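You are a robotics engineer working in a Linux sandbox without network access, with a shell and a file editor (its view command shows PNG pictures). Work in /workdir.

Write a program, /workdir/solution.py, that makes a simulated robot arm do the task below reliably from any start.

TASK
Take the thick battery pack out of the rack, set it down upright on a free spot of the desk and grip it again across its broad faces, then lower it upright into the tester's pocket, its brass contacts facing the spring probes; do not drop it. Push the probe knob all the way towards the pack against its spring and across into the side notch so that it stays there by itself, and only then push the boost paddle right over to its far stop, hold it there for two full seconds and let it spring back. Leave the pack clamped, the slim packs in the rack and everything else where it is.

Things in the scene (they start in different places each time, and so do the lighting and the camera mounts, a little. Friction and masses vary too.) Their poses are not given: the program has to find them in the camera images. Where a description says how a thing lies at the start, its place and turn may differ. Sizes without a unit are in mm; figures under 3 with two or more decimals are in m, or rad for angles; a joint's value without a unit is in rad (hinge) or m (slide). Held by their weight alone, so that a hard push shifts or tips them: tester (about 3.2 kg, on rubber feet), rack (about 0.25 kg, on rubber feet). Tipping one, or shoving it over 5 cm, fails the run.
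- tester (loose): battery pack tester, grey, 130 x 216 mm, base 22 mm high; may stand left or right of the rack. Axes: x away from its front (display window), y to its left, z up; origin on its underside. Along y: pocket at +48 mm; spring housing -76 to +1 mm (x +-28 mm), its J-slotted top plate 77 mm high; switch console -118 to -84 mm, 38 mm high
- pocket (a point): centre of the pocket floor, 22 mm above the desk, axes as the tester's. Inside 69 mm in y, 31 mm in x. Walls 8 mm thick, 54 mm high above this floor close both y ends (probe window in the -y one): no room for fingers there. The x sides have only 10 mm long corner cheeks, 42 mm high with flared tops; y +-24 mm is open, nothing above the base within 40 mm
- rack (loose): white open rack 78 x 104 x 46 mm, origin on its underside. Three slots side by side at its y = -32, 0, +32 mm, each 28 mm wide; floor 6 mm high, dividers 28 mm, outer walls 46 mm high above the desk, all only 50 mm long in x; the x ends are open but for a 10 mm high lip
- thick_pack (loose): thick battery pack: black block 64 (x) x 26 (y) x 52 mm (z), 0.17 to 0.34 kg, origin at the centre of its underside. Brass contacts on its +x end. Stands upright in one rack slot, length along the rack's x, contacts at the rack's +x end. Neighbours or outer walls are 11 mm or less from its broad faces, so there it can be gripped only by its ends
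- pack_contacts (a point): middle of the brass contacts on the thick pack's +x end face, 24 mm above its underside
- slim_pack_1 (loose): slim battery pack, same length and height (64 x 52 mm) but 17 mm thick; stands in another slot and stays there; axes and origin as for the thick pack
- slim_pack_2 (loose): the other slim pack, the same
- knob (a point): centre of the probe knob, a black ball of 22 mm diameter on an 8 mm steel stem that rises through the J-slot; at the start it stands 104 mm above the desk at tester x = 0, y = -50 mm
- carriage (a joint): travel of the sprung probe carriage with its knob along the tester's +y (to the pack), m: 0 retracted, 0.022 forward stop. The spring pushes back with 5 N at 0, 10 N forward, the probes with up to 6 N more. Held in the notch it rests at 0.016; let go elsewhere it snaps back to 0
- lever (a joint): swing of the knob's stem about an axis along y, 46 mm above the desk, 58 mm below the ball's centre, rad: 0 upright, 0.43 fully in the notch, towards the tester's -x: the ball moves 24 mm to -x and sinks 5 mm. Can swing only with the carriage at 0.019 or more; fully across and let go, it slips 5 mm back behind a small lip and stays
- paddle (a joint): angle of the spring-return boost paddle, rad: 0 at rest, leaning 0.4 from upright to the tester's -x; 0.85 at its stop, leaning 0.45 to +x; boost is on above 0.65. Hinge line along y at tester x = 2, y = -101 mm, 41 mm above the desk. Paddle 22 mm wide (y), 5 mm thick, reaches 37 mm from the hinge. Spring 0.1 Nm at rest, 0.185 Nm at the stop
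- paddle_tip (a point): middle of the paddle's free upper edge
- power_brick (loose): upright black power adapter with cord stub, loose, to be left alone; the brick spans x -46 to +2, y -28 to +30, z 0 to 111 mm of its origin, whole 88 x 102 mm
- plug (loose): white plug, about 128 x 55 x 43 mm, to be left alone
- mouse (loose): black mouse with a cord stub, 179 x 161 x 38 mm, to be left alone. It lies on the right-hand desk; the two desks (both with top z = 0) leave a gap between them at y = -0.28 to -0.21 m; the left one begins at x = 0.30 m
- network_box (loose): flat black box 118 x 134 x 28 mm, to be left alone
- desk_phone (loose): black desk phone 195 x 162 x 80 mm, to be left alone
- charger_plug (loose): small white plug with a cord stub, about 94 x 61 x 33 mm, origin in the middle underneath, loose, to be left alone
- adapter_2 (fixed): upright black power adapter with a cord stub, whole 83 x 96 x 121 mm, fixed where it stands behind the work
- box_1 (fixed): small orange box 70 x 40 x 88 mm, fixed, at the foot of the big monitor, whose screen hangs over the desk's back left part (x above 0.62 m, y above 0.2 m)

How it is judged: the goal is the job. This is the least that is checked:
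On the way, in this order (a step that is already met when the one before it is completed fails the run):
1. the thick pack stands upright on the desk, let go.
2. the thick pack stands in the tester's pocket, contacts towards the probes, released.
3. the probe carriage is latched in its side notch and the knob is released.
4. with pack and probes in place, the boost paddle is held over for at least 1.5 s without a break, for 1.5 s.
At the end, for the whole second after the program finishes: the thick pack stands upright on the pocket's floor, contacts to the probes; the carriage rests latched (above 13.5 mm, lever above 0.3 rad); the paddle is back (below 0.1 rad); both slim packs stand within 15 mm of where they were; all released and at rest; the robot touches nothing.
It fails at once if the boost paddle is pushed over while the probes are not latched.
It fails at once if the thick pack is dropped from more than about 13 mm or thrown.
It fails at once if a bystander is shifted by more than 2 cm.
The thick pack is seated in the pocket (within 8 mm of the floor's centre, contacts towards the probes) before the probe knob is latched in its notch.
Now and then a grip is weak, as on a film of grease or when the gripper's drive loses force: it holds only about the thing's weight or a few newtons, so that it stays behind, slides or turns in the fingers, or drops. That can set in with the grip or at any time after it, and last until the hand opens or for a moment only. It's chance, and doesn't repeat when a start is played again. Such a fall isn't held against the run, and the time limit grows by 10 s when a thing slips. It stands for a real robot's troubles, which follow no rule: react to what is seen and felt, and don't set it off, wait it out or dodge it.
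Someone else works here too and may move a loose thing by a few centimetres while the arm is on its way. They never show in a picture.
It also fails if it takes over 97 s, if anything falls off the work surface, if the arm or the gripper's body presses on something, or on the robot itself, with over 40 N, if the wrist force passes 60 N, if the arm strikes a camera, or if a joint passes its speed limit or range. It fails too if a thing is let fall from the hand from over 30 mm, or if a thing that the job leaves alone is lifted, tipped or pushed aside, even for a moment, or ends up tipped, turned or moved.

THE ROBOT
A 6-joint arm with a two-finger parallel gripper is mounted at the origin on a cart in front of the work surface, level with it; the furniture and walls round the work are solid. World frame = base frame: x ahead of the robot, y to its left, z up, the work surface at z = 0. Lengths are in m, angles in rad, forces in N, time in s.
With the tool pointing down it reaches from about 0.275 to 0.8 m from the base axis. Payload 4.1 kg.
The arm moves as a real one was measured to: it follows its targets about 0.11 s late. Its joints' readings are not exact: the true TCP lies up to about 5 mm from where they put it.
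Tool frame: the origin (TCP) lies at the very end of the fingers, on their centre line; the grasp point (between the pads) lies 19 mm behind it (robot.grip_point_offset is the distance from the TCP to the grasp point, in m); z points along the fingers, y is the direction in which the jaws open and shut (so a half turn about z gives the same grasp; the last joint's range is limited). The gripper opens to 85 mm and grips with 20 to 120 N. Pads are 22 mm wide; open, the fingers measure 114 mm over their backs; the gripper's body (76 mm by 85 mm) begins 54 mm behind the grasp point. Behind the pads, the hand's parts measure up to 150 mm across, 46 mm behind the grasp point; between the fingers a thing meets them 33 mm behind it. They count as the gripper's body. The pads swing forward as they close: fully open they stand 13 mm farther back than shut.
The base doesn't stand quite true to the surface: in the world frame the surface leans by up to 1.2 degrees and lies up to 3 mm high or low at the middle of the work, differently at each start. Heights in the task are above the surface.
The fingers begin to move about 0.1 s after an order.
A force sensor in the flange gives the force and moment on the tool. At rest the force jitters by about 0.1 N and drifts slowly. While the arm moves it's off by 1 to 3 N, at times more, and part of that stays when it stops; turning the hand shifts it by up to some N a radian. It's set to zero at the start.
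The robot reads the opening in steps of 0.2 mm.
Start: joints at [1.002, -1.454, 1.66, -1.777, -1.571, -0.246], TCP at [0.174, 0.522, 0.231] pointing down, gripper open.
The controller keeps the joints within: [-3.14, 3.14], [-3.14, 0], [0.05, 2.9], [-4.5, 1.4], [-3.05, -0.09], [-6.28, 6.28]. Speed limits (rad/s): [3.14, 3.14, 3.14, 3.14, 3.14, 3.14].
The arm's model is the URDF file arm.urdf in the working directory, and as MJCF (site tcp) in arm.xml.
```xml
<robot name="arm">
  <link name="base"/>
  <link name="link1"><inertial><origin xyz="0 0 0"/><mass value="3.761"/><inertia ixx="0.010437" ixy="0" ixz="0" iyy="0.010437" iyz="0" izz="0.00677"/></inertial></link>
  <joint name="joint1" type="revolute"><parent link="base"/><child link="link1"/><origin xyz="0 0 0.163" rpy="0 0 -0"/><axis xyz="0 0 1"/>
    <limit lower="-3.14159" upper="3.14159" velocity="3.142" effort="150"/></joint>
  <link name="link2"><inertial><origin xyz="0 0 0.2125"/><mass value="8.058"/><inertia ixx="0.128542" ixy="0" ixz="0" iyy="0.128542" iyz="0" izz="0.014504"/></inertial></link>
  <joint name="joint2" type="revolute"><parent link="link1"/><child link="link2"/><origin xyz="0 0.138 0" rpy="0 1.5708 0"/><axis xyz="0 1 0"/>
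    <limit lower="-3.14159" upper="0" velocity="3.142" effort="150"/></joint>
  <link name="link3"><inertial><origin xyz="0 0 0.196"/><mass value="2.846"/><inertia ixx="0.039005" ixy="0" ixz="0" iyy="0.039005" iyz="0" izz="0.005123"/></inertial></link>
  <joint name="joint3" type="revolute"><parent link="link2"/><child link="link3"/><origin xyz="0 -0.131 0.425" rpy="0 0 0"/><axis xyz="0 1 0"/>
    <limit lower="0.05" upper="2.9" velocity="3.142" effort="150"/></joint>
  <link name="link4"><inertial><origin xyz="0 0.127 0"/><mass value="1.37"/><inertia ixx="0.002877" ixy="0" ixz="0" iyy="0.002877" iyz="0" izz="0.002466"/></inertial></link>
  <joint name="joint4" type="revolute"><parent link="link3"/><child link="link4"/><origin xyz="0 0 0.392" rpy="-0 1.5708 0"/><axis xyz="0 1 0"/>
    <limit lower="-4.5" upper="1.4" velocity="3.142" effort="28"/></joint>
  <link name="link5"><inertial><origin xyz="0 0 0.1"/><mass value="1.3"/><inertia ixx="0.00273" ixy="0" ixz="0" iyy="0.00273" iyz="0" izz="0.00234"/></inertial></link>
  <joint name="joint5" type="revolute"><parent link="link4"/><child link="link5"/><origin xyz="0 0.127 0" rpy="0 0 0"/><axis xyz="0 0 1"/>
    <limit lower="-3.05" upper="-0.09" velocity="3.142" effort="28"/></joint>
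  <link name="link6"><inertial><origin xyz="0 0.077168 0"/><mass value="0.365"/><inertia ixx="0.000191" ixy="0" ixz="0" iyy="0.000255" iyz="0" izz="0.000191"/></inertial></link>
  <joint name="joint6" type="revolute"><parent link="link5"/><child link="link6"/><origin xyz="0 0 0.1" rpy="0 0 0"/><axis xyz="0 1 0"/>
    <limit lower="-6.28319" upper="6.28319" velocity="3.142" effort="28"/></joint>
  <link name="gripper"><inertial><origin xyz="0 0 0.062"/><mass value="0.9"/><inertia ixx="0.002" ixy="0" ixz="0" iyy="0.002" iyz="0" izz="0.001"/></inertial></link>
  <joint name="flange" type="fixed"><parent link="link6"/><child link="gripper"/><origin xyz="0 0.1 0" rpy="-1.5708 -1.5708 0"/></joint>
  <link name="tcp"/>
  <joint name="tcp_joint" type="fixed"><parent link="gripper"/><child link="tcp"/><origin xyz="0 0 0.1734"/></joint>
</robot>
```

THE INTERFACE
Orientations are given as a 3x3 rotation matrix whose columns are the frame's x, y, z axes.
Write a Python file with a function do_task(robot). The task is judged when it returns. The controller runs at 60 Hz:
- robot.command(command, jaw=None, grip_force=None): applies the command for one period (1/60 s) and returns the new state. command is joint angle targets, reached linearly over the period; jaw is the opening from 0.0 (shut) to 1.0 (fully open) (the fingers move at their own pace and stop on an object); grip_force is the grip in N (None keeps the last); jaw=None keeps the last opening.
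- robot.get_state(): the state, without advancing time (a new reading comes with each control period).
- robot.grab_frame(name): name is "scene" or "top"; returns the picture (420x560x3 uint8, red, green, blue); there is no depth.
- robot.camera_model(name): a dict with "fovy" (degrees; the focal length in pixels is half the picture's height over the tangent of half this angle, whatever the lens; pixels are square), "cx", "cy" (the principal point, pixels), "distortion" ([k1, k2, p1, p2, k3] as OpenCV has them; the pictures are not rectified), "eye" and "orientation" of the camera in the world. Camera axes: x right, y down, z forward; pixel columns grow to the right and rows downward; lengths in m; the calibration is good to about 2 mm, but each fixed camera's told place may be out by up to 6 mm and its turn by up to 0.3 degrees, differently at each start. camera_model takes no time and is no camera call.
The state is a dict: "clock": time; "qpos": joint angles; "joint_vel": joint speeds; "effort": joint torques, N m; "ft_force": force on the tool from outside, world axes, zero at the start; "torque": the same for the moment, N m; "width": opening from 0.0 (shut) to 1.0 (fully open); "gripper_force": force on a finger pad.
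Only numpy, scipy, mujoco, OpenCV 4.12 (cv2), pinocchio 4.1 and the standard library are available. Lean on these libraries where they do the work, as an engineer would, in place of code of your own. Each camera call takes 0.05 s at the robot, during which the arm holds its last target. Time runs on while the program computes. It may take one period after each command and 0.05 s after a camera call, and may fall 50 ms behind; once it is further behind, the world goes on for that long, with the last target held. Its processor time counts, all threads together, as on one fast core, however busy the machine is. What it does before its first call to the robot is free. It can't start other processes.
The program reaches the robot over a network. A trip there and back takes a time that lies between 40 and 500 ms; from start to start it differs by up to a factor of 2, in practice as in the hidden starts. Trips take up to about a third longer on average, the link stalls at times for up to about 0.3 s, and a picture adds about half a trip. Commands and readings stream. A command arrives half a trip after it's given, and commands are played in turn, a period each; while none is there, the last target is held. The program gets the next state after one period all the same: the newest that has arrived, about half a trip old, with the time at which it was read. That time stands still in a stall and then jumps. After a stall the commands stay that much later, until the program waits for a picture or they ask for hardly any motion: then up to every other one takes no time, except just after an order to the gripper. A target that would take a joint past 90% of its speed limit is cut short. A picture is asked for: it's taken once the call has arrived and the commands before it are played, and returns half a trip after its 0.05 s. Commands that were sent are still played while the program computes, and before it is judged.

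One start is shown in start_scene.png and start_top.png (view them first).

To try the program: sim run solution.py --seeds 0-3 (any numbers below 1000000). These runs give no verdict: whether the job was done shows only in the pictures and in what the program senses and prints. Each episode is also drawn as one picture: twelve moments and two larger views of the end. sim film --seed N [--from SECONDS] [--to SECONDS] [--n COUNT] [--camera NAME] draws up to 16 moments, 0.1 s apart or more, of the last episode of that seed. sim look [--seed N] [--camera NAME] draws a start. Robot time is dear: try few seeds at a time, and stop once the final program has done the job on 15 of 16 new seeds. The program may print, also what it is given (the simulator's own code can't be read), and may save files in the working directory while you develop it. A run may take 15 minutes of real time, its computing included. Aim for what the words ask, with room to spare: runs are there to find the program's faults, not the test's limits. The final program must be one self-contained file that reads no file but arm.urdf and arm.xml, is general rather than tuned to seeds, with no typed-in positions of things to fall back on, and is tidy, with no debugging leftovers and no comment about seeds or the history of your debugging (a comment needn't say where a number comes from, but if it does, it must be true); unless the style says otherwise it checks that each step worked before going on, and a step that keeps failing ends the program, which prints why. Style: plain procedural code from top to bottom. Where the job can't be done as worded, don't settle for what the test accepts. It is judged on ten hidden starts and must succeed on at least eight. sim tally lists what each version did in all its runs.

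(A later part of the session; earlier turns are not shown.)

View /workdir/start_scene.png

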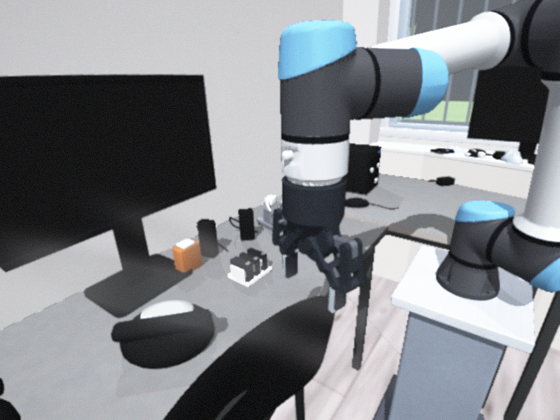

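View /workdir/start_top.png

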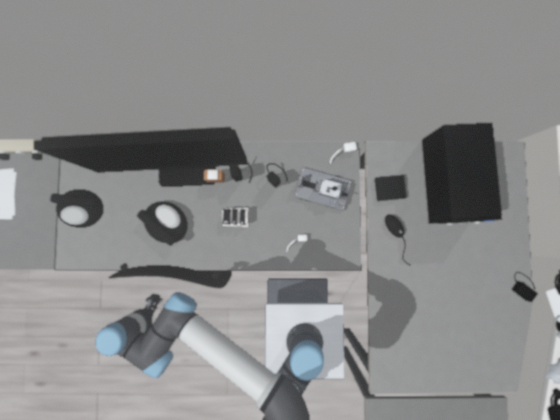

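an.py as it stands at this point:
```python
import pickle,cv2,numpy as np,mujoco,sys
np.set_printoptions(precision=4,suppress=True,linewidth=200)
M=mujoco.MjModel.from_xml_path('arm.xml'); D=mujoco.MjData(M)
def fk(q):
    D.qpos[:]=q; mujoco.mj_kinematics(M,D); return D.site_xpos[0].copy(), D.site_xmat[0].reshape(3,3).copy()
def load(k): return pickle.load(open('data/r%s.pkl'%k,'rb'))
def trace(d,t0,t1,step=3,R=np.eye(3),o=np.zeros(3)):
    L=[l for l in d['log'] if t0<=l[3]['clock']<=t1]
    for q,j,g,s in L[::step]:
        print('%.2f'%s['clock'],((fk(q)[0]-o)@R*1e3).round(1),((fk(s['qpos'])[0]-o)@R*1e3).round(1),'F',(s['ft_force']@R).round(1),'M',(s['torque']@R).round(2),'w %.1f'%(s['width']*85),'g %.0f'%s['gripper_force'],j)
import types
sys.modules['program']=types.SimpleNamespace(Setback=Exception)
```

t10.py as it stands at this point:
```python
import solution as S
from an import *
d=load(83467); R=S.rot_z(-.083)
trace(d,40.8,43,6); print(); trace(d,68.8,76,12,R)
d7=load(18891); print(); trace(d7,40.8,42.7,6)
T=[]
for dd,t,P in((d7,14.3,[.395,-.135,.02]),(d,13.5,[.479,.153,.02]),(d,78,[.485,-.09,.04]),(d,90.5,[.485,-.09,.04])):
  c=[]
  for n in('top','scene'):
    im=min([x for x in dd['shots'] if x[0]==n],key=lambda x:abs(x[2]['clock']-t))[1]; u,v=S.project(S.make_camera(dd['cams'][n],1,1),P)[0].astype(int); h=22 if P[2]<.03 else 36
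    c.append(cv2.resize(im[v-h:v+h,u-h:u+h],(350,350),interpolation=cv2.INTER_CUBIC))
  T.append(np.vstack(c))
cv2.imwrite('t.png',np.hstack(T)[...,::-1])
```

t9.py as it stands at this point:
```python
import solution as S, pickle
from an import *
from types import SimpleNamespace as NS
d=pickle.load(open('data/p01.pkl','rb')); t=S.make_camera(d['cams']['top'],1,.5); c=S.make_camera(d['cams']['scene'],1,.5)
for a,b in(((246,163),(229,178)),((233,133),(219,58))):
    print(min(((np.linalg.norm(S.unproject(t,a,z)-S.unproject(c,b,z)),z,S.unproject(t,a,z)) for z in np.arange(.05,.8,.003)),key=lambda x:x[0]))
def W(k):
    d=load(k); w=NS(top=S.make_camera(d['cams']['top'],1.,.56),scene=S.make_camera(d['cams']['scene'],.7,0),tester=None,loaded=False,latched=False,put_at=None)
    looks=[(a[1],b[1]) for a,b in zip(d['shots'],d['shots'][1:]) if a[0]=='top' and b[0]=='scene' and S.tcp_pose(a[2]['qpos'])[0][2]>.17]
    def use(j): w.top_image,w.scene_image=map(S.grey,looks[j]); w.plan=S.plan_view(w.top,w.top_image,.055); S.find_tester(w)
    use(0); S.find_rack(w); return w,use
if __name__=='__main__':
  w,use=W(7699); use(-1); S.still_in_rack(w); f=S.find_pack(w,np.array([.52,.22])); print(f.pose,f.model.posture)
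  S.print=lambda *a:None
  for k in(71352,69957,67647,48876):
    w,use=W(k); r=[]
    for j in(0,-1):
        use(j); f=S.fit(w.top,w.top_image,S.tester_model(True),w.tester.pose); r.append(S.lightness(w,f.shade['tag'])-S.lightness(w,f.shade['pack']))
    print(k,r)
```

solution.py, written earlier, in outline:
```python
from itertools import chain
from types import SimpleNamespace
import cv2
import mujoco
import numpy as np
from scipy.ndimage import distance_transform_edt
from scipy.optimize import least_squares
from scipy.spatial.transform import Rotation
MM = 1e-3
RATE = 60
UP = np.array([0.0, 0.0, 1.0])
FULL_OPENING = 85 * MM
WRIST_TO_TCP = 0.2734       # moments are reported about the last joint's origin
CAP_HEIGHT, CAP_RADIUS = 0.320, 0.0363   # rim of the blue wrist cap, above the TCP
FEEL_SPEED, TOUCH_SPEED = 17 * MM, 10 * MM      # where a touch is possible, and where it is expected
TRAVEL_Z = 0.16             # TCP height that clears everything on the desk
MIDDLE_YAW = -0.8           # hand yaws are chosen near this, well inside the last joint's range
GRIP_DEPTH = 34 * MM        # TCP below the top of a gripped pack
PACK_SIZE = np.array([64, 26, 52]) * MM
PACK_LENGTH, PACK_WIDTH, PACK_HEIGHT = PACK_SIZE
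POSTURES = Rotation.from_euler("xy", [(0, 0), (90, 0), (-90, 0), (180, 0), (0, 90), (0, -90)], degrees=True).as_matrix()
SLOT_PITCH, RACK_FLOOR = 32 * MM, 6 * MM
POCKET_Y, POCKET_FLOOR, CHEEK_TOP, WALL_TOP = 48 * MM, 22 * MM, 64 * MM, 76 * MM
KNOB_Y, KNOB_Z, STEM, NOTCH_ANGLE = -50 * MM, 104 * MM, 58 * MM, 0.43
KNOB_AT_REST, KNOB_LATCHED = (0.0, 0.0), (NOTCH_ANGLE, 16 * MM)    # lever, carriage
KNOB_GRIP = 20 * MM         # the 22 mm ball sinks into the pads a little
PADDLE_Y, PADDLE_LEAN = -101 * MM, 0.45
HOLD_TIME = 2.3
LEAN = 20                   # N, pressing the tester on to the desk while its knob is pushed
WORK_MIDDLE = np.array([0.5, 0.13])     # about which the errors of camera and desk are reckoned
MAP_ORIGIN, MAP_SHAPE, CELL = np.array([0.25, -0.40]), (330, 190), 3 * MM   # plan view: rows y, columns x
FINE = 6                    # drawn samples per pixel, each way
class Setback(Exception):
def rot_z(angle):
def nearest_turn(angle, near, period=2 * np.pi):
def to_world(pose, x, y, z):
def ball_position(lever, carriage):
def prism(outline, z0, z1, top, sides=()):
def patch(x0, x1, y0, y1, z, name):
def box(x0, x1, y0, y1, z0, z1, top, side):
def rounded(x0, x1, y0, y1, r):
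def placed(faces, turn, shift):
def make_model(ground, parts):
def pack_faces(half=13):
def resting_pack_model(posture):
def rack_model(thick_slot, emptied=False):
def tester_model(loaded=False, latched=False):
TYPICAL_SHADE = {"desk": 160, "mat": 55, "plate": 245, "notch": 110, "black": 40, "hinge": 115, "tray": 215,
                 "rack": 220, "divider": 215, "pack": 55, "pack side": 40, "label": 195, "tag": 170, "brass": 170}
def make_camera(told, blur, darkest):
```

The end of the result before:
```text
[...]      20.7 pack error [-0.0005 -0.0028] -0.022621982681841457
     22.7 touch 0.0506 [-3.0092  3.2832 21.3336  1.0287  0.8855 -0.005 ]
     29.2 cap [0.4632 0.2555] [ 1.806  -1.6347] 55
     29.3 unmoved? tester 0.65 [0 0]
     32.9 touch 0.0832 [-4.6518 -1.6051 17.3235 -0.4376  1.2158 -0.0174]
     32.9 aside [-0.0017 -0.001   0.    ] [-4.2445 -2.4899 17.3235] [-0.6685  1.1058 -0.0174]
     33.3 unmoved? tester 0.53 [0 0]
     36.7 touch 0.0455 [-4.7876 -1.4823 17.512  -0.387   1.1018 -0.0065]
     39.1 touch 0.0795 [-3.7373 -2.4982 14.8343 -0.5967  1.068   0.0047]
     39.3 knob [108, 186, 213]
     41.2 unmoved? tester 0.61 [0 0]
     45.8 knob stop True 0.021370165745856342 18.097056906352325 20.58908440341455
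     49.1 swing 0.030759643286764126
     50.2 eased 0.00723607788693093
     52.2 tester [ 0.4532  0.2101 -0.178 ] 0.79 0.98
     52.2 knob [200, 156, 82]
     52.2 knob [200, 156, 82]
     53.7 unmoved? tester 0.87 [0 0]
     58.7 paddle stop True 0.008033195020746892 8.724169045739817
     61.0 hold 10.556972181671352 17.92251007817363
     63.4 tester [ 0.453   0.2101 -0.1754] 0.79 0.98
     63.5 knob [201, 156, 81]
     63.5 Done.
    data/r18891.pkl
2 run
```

```bash
cd /workdir; cat > t10.py <<'E'
import solution as S
from an import *
d=load(18891); R=S.rot_z(-.198); o=np.array([.4542+.0015,.2104-.002,0])
trace(d,32.2,33.1,3,R,o); print(); trace(d,45,50.5,9,R,o); print(); trace(d,55.2,59.6,8,R,o); trace(d,60.8,62,8,R,o)
E
python t10.py | cut -c1-115
```

```text
32.20 [-0.4 48.2 86.8] [-0.5 48.2 88.6] F [ 0.   0.  -1.3] M [ 0.03  0.01 -0.01] w 25.1 g 59 0.0
32.25 [-0.4 48.2 86.2] [-0.5 48.2 88. ] F [-0.1  0.5 -1.5] M [ 0.03  0.   -0.  ] w 25.1 g 59 0.0
32.30 [-0.4 48.2 85.6] [-0.5 48.2 87.4] F [-0.5  0.7 -1.6] M [0.02 0.01 0.  ] w 25.1 g 59 0.0
32.35 [-0.4 48.2 85. ] [-0.5 48.2 86.8] F [-0.4  0.3 -1.5] M [0.03 0.01 0.  ] w 25.1 g 59 0.0
32.40 [-0.4 48.2 84.4] [-0.5 48.2 86.2] F [-0.4  0.1 -1.6] M [ 0.02  0.   -0.  ] w 25.1 g 59 0.0
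32.45 [-0.4 48.2 83.8] [-0.5 48.2 85.6] F [-0.3  0.5 -1.7] M [ 0.02 -0.   -0.  ] w 25.1 g 59 0.0
32.50 [-0.4 48.2 83.1] [-0.5 48.2 85. ] F [-0.7  1.3 -1.5] M [0.03 0.01 0.  ] w 25.1 g 59 0.0
32.55 [-0.4 48.2 82.2] [-0.5 48.2 84.4] F [-0.4  0.7 -2.1] M [ 0.02 -0.    0.  ] w 25.1 g 59 0.0
32.60 [-0.4 48.2 81.4] [-0.5 48.2 83.8] F [-0.5  0.5 -1.8] M [ 0.02  0.   -0.  ] w 25.1 g 59 0.0
32.65 [-0.4 48.2 80.5] [-0.4 48.2 83.2] F [-2.2 -0.3  5.9] M [-0.22  0.44 -0.01] w 25.1 g 59 0.0
32.70 [-0.4 48.2 83.2] [-0.2 48.3 82.8] F [-4.8 -1.9 14. ] M [-0.59  1.06 -0.01] w 25.1 g 61 0.0
32.75 [-0.4 48.2 83.2] [-0.  48.4 82.5] F [-5.8 -3.2 20.7] M [-0.85  1.41 -0.01] w 25.1 g 62 0.0
32.80 [-0.4 48.2 83.2] [-0.  48.4 82.8] F [-1.3 -1.   7.4] M [-0.23  0.28 -0.  ] w 25.1 g 60 0.0
32.85 [-0.4 48.2 83.2] [-0.1 48.4 83.1] F [-0.3 -0.3  4. ] M [-0.07 -0.01 -0.01] w 25.1 g 60 0.0
32.90 [-0.4 48.2 83.2] [-0.2 48.3 83.3] F [-0.3  0.2  2.6] M [ 0.01 -0.11  0.01] w 25.1 g 60 0.0
32.95 [-0.4 48.2 83.2] [-0.2 48.3 83.4] F [0.3 0.3 1.9] M [ 0.05 -0.2  -0.  ] w 25.1 g 59 0.0
33.00 [-0.4 48.2 83.8] [-0.2 48.3 83.4] F [0.8 0.5 2.2] M [ 0.1  -0.27  0.01] w 25.1 g 59 0.0
33.05 [-0.4 48.2 85.2] [-0.2 48.3 83.4] F [0.1 0.3 1.4] M [ 0.12 -0.3   0.  ] w 25.1 g 59 0.0
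33.10 [-0.4 48.2 86.1] [-0.2 48.3 83.5] F [ 0.2  0.5 -0.2] M [ 0.09 -0.14  0.01] w 25.1 g 59 0.0

45.01 [ -0.8 -28.9  95.5] [  0.5 -30.9  96.8] F [ -0.4 -19.3  21.3] M [-4.29  0.14  0.  ] w 18.7 g 50 0.0
45.16 [ -0.8 -28.3  95.6] [  0.5 -30.4  96.8] F [ -0.4 -19.8  21.1] M [-4.39  0.14  0.  ] w 18.7 g 50 0.0
45.31 [ -0.8 -27.7  95.6] [  0.5 -29.8  96.8] F [ -0.6 -19.8  21. ] M [-4.49  0.13  0.  ] w 18.7 g 50 0.0
45.46 [ -0.8 -27.1  95.6] [  0.5 -29.2  96.8] F [ -0.4 -20.4  21.5] M [-4.59  0.14  0.  ] w 18.7 g 50 0.0
45.61 [ -0.8 -26.5  95.7] [  0.5 -28.6  96.9] F [ -0.1 -20.5  20.9] M [-4.7   0.14  0.  ] w 18.7 g 50 0.0
45.76 [ -0.8 -25.9  95.7] [  0.5 -28.1  96.9] F [ -0.1 -21.1  20.4] M [-4.94  0.14  0.01] w 18.7 g 50 0.0
45.91 [ -0.8 -26.6  95.7] [  0.5 -27.8  96.9] F [  0.1 -24.9  21.5] M [-5.82  0.14  0.02] w 18.7 g 50 0.0
46.06 [ -0.8 -27.   95.7] [  0.6 -27.7  96.9] F [ -0.1 -24.9  21.4] M [-5.9   0.12  0.01] w 18.7 g 50 0.0
46.21 [ -0.8 -27.   95.7] [  0.5 -28.1  96.9] F [ -0.4 -20.7  20.1] M [-4.73  0.14  0.01] w 18.7 g 50 0.0
46.36 [ -0.8 -27.   95.7] [  0.5 -28.1  96.9] F [ -0.3 -20.2  19.9] M [-4.63  0.13  0.01] w 18.7 g 50 0.0
46.51 [ -4.3 -27.   95.8] [  0.1 -28.1  96.9] F [  0.3 -20.2  19.5] M [-4.59  0.05 -0.  ] w 18.7 g 50 0.0
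46.66 [ -7.7 -27.   95.6] [ -2.7 -28.2  96.9] F [  1.  -19.8  18.3] M [-4.58 -0.14 -0.02] w 18.7 g 50 0.0
46.81 [-11.2 -27.   95.2] [ -6.2 -28.2  96.7] F [  1.1 -19.8  17.1] M [-4.56 -0.4  -0.03] w 18.7 g 49 0.0
46.96 [-14.6 -27.   94.6] [ -9.6 -28.2  96.3] F [  1.5 -20.4  16. ] M [-4.55 -0.66 -0.04] w 18.7 g 49 0.0
47.11 [-17.9 -27.   93.7] [-12.9 -28.1  95.7] F [  1.2 -19.5  13.9] M [-4.14 -0.67 -0.13] w 18.7 g 49 0.0
47.26 [-21.2 -27.   92.6] [-16.5 -28.1  94.6] F [  0.9 -19.3  13.7] M [-4.13 -0.36 -0.08] w 18.7 g 50 0.0
47.41 [-24.4 -27.   91.3] [-19.8 -28.1  93.5] F [  0.1 -20.   15.7] M [-4.42 -0.33  0.24] w 18.7 g 50 0.0
47.56 [-25.5 -27.   90.8] [-23.1 -28.1  92.2] F [ -1.6 -19.9  16. ] M [-4.38  0.25 -0.01] w 18.7 g 51 0.0
47.71 [-26.2 -27.   90.6] [-24.5 -28.1  91.7] F [ -0.8 -20.2  16.4] M [-4.39  0.14 -0.02] w 18.7 g 51 0.0
47.86 [-26.9 -27.   90.3] [-25.2 -28.1  91.4] F [ -1.2 -20.1  16.7] M [-4.37  0.06 -0.01] w 18.7 g 51 0.0
48.01 [-27.6 -27.   90. ] [-25.9 -28.1  91.1] F [ -1.2 -20.2  15.8] M [-4.35 -0.01 -0.02] w 18.7 g 51 0.0
48.16 [-28.3 -27.   89.7] [-26.5 -28.1  90.8] F [ -1.1 -19.9  15.6] M [-4.35 -0.09 -0.02] w 18.7 g 51 0.0
48.31 [-29.  -27.   89.4] [-27.3 -28.1  90.5] F [ -0.4 -20.   10.9] M [-4.33 -0.21 -0.02] w 18.7 g 51 0.0
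48.46 [-29.7 -27.   88.9] [-28.1 -28.1  90. ] F [ -0.8 -19.8  13.1] M [-4.34 -0.06  0.05] w 18.7 g 51 0.0
48.61 [-30.4 -27.   88.5] [-28.7 -28.1  89.6] F [ -1.2 -19.8  14.8] M [-4.43  0.09  0.05] w 18.7 g 51 0.0
48.76 [-31.  -27.   88.1] [-29.4 -28.1  89.3] F [ -1.7 -20.   16.1] M [-4.44  0.15  0.05] w 18.7 g 51 0.0
48.91 [-31.6 -27.   87.9] [-30.  -28.1  89. ] F [ -0.7 -20.3  17.2] M [-4.45 -0.13  0.04] w 18.7 g 52 0.0
49.06 [-31.6 -27.   87.9] [-30.2 -28.1  88.9] F [  1.1 -20.5  17.2] M [-4.44 -0.66  0.03] w 18.7 g 52 0.0
49.21 [-31.2 -27.   87.9] [-30.2 -28.1  88.9] F [  1.3 -19.9  17.4] M [-4.44 -0.69  0.03] w 18.7 g 52 0.0
49.36 [-31.1 -27.8  88.1] [-30.  -28.1  88.9] F [ -1.3 -20.4  19.6] M [-4.48 -0.01  0.04] w 18.7 g 52 0.0
49.51 [-31.1 -29.3  88.5] [-30.  -28.7  89. ] F [ -0.5 -19.1  15.8] M [-4.12 -0.3   0.07] w 18.7 g 52 0.0
49.66 [-31.1 -30.8  88.7] [-30.  -30.2  89.1] F [  2.6 -17.5   9.6] M [-3.79 -0.96  0.07] w 18.7 g 51 0.0
49.81 [-31.1 -32.3  88.8] [-30.1 -31.7  89.2] F [  4.7 -17.2   6.3] M [-3.51 -1.41  0.08] w 18.7 g 51 0.0
49.96 [-31.1 -33.8  88.7] [-30.1 -33.1  89.2] F [  4.8 -16.2   4.5] M [-3.24 -1.6   0.09] w 18.7 g 51 0.0
50.11 [-31.1 -35.3  88.7] [-30.1 -34.5  89.2] F [  5.2 -15.5   4. ] M [-2.98 -1.66  0.09] w 18.7 g 51 0.0
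50.26 [-31.1 -36.3  88.7] [-30.1 -35.5  89.2] F [ 6.4 -6.2  1.8] M [-0.63 -1.97  0.13] w 18.7 g 50 0.56470588235294
50.41 [-31.1 -36.3  88.7] [-30.7 -36.   89. ] F [-0.5 -4.   0.5] M [-0.13  0.02 -0.04] w 23.6 g 0 0.564705882352941

55.21 [ -34.  -102.1   71.3] [ -34.  -102.1   73.5] F [-0.1 -4.1 -0. ] M [-0.09  0.   -0.04] w 0.0 g 0 0.0
55.34 [ -34.  -102.1   71.3] [ -34.1 -102.1   71.6] F [-0.1 -3.8 -0.2] M [-0.09 -0.01 -0.04] w 0.0 g 0 0.0
55.48 [ -33.2 -102.1   71.2] [ -34.  -102.1   71.3] F [ 0.1 -3.5  0.2] M [-0.09 -0.01 -0.05] w 0.0 g 0 0.0
55.61 [ -29.9 -102.    71.1] [ -33.5 -102.1   71.2] F [ 0.2 -3.9 -0.3] M [-0.08  0.02 -0.04] w 0.0 g 0 0.0
55.74 [ -26.6 -101.9   71. ] [ -30.6 -102.    71.1] F [ 0.4 -3.9 -0.4] M [-0.1   0.01 -0.04] w 0.0 g 0 0.0
55.88 [ -23.3 -101.9   70.8] [ -27.6 -102.    70.9] F [-6.3 -5.3  6.6] M [-0.3   1.61 -0.05] w 0.0 g 3 0.0
56.01 [ -20.  -101.8   70.7] [ -24.3 -101.9   70.9] F [-5.4 -4.3  4.7] M [-0.25  1.35 -0.05] w 0.0 g 3 0.0
56.14 [ -16.7 -101.7   70.6] [ -21.  -101.8   70.8] F [-5.  -3.4  4.4] M [-0.23  1.21 -0.06] w 0.0 g 2 0.0
56.27 [ -13.4 -101.7   70.5] [ -17.7 -101.7   70.6] F [-5.  -4.4  4.4] M [-0.26  1.14 -0.06] w 0.0 g 2 0.0
56.41 [ -10.1 -101.6   70.3] [ -14.4 -101.7   70.5] F [-4.3 -4.8  4.4] M [-0.32  1.18 -0.07] w 0.0 g 2 0.0
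56.54 [  -8.  -101.6   70.3] [ -11.  -101.6   70.4] F [-5.7 -5.5  5.3] M [-0.43  1.26 -0.05] w 0.0 g 3 0.0
56.67 [  -8.  -101.6   70.3] [  -8.6 -101.6   70.3] F [-4.9 -5.3  5.2] M [-0.43  1.21 -0.05] w 0.0 g 3 0.0
56.81 [  -7.7 -101.6   70. ] [  -8.3 -101.6   70.3] F [-5.1 -5.6  4.5] M [-0.44  1.23 -0.05] w 0.0 g 3 0.0
56.94 [  -7.2 -101.6   69.6] [  -7.9 -101.6   70.1] F [-4.9 -5.3  6.4] M [-0.48  1.16 -0.05] w 0.0 g 3 0.0
57.08 [  -6.8 -101.5   69.3] [  -7.3 -101.6   69.9] F [-4.8 -5.4  7.1] M [-0.46  1.12 -0.06] w 0.0 g 3 0.0
57.21 [  -6.4 -101.5   69. ] [  -6.9 -101.5   69.6] F [-4.9 -5.   7.3] M [-0.39  1.1  -0.05] w 0.0 g 3 0.0
57.34 [  -6.  -101.5   68.7] [  -6.5 -101.5   69.3] F [-4.3 -4.8  8.4] M [-0.37  1.07 -0.05] w 0.0 g 3 0.0
57.48 [  -5.6 -101.5   68.4] [  -6.  -101.5   69. ] F [-4.6 -4.6  8. ] M [-0.33  1.04 -0.05] w 0.0 g 3 0.0
57.61 [  -5.1 -101.5   68. ] [  -5.6 -101.5   68.7] F [-4.4 -4.6  8.5] M [-0.33  1.   -0.05] w 0.0 g 3 0.0
57.74 [  -4.7 -101.5   67.7] [  -5.1 -101.5   68.4] F [-4.2 -4.2  8. ] M [-0.28  1.03 -0.05] w 0.0 g 3 0.0
57.88 [  -4.3 -101.5   67.4] [  -4.7 -101.5   68.1] F [-4.4 -4.3  8.4] M [-0.29  0.99 -0.04] w 0.0 g 3 0.0
58.01 [  -3.9 -101.5   67.1] [  -4.2 -101.4   67.8] F [-4.3 -4.8  8.8] M [-0.28  0.97 -0.04] w 0.0 g 3 0.0
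58.14 [  -3.4 -101.5   66.8] [  -3.8 -101.4   67.5] F [-4.  -4.4  8.8] M [-0.26  0.95 -0.05] w 0.0 g 3 0.0
58.27 [  -3.  -101.5   66.4] [  -3.3 -101.4   67.2] F [-4.3 -4.4  9. ] M [-0.27  0.93 -0.04] w 0.0 g 3 0.0
58.41 [  -2.6 -101.5   66.1] [  -2.9 -101.4   66.9] F [-3.7 -4.9  9.7] M [-0.27  0.87 -0.04] w 0.0 g 4 0.0
58.54 [  -2.2 -101.5   65.8] [  -2.4 -101.4   66.7] F [-3.5 -4.5  9.7] M [-0.26  0.86 -0.05] w 0.0 g 4 0.0
58.67 [  -1.8 -101.4   65.5] [  -2.  -101.4   66.3] F [-3.6 -5.  10.6] M [-0.29  0.9  -0.05] w 0.0 g 4 0.0
58.81 [  -1.6 -101.4   65.4] [  -1.6 -101.4   66.1] F [-9.2 -5.2 17.8] M [-0.51  2.25 -0.06] w 0.0 g 8 0.0
58.94 [  -1.6 -101.4   65.4] [  -1.5 -101.4   66. ] F [-11.3  -5.6  19.7] M [-0.61  2.72 -0.06] w 0.0 g 9 0.0
59.08 [  -1.6 -101.4   65.4] [  -1.5 -101.4   66.1] F [-11.3  -6.2  19.7] M [-0.62  2.75 -0.06] w 0.0 g 9 0.0
59.21 [  -1.6 -101.4   65.4] [  -1.5 -101.3   66. ] F [-11.5  -5.9  19.7] M [-0.62  2.76 -0.07] w 0.0 g 9 0.0
59.34 [  -1.6 -101.4   65.4] [  -1.5 -101.4   66. ] F [-11.5  -5.9  19.8] M [-0.61  2.74 -0.06] w 0.0 g 9 0.0
59.48 [  -1.6 -101.4   65.4] [  -1.5 -101.4   66. ] F [-11.8  -5.6  19.7] M [-0.61  2.75 -0.06] w 0.0 g 9 0.0
60.81 [  -1.6 -101.4   65.4] [  -1.5 -101.3   66. ] F [-11.6  -6.1  19.8] M [-0.62  2.75 -0.06] w 0.0 g 9 0.0
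60.94 [  -1.6 -101.4   65.4] [  -1.5 -101.4   66. ] F [-11.5  -6.1  19.8] M [-0.61  2.75 -0.07] w 0.0 g 9 0.0
61.08 [  -1.8 -101.4   65.4] [  -1.5 -101.4   66. ] F [-11.4  -6.4  19.6] M [-0.62  2.75 -0.06] w 0.0 g 9 0.0
61.21 [  -5.4 -101.5   66.1] [  -1.7 -101.3   66.1] F [-9.1 -5.5 17.5] M [-0.52  2.14 -0.06] w 0.0 g 8 0.0
61.34 [ -13.9 -101.7   67.6] [  -4.4 -101.4   66.3] F [-3.5 -4.2  9.3] M [-0.1   0.88 -0.04] w -0.0 g 3 0.0
61.48 [ -24.2 -101.9   69.5] [ -12.1 -101.5   67.4] F [-4.  -2.9  2.7] M [ 0.16  1.27 -0.04] w -0.0 g 3 0.0
61.61 [ -31.7 -102.    70.8] [ -22.3 -101.8   68.7] F [-2.2 -3.3 -3.5] M [-0.02  0.68 -0.04] w -0.0 g 1 0.0
61.74 [ -34.  -102.1   71.2] [ -30.1 -102.    70.4] F [-0.4 -4.2 -0.5] M [-0.11  0.04 -0.04] w 0.0 g 0 0.0
61.88 [ -34.  -102.1   76.4] [ -33.4 -102.    71.2] F [ 0.3 -3.9 -0.1] M [-0.09  0.02 -0.04] w 0.0 g 0 0.0
```

```bash
cd /workdir; cat > t12.py <<'E'
import solution as S
from t9 import *
S.print=lambda *a:None
T=[]
for k in(18891,69957,48876,71352):
    w,use=W(k); r=[]
    for j in(1,-1):
        w.loaded=w.latched=j<0; use(j); f=w.tester; a=S.window(w.top,f.model,f.pose,4); print(k,f.pose,f.explained,{k:round(v) for k,v in f.shade.items()})
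        syn=S.render(w.top,f.model,f.pose,a,np.clip(list(f.shade.values()),0,255))
        r+=[cv2.resize(x,(350,260),interpolation=cv2.INTER_CUBIC) for x in(w.top_image[a],syn)]
    T.append(np.hstack(r))
cv2.imwrite('t.png',np.vstack(T).clip(0,255).astype(np.uint8))
E
python t12.py
```

View /workdir/t.png

```text
(np.float64(0.009658249346102753), np.float64(0.19400000000000012), array([[0.6902, 0.223 , 0.194 ]]))
(np.float64(0.0177004753975347), np.float64(0.5210000000000005), array([[0.7162, 0.2245, 0.521 ]]))
18891 [ 0.4542  0.2104 -0.1983] 0.8918461210106471 {'desk': 154, 'base': 178, 'base side': 166, 'black': 48, 'console': 169, 'hinge': 119, 'mat': 48, 'notch': 150, 'plate': 238, 'rim': 165, 'slot': 207, 'wall x': 134, 'wall y': 73}
18891 [ 0.4531  0.2101 -0.1782] 0.7906557382854549 {'desk': 157, 'base': 163, 'base side': 161, 'black': 34, 'brass': 179, 'console': 169, 'hinge': 124, 'label': 149, 'mat': 66, 'notch': 153, 'pack': 75, 'pack side': 34, 'plate': 239, 'rim': 161, 'slot': 161, 'tag': 160, 'wall x': 120, 'wall y': 69}
69957 [0.4467 0.3198 0.0573] 0.9333757021868144 {'desk': 153, 'base': 204, 'base side': 54, 'black': 63, 'console': 195, 'hinge': 130, 'mat': 68, 'notch': 161, 'plate': 252, 'rim': 187, 'slot': 198, 'wall x': 177, 'wall y': 102}
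69957 [0.4457 0.3233 0.064 ] 0.7062257705649387 {'desk': 159, 'base': 177, 'base side': 82, 'black': 60, 'brass': 181, 'console': 202, 'hinge': 132, 'label': 176, 'mat': 78, 'notch': 128, 'pack': 89, 'pack side': 56, 'plate': 254, 'rim': 185, 'slot': 174, 'tag': 184, 'wall x': 152, 'wall y': 88}
48876 [ 0.451  -0.0591 -0.2826] 0.891341641571095 {'desk': 160, 'base': 181, 'base side': 182, 'black': 43, 'console': 169, 'hinge': 106, 'mat': 57, 'notch': 152, 'plate': 242, 'rim': 160, 'slot': 199, 'wall x': 155, 'wall y': 153}
48876 [ 0.4683 -0.0685 -0.2958] 0.8854718154679009 {'desk': 163, 'base': 174, 'base side': 188, 'black': 39, 'brass': 176, 'console': 170, 'hinge': 111, 'label': 177, 'mat': 67, 'notch': 157, 'pack': 63, 'pack side': 59, 'plate': 243, 'rim': 175, 'slot': 175, 'tag': 179, 'wall x': 116, 'wall y': 129}
71352 [ 0.449  -0.0205 -0.2667] 0.9152619269984774 {'desk': 142, 'base': 115, 'base side': 177, 'black': 37, 'console': 154, 'hinge': 73, 'mat': 26, 'notch': 111, 'plate': 230, 'rim': 145, 'slot': 136, 'wall x': 93, 'wall y': 106}
71352 [ 0.4716 -0.0038 -0.2649] 0.8952097526491253 {'desk': 140, 'base': 120, 'base side': 161, 'black': 34, 'brass': 141, 'console': 152, 'hinge': 75, 'label': 79, 'mat': 23, 'notch': 117, 'pack': 38, 'pack side': -22, 'plate': 229, 'rim': 132, 'slot': 147, 'tag': 144, 'wall x': 109, 'wall y': 144}
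```

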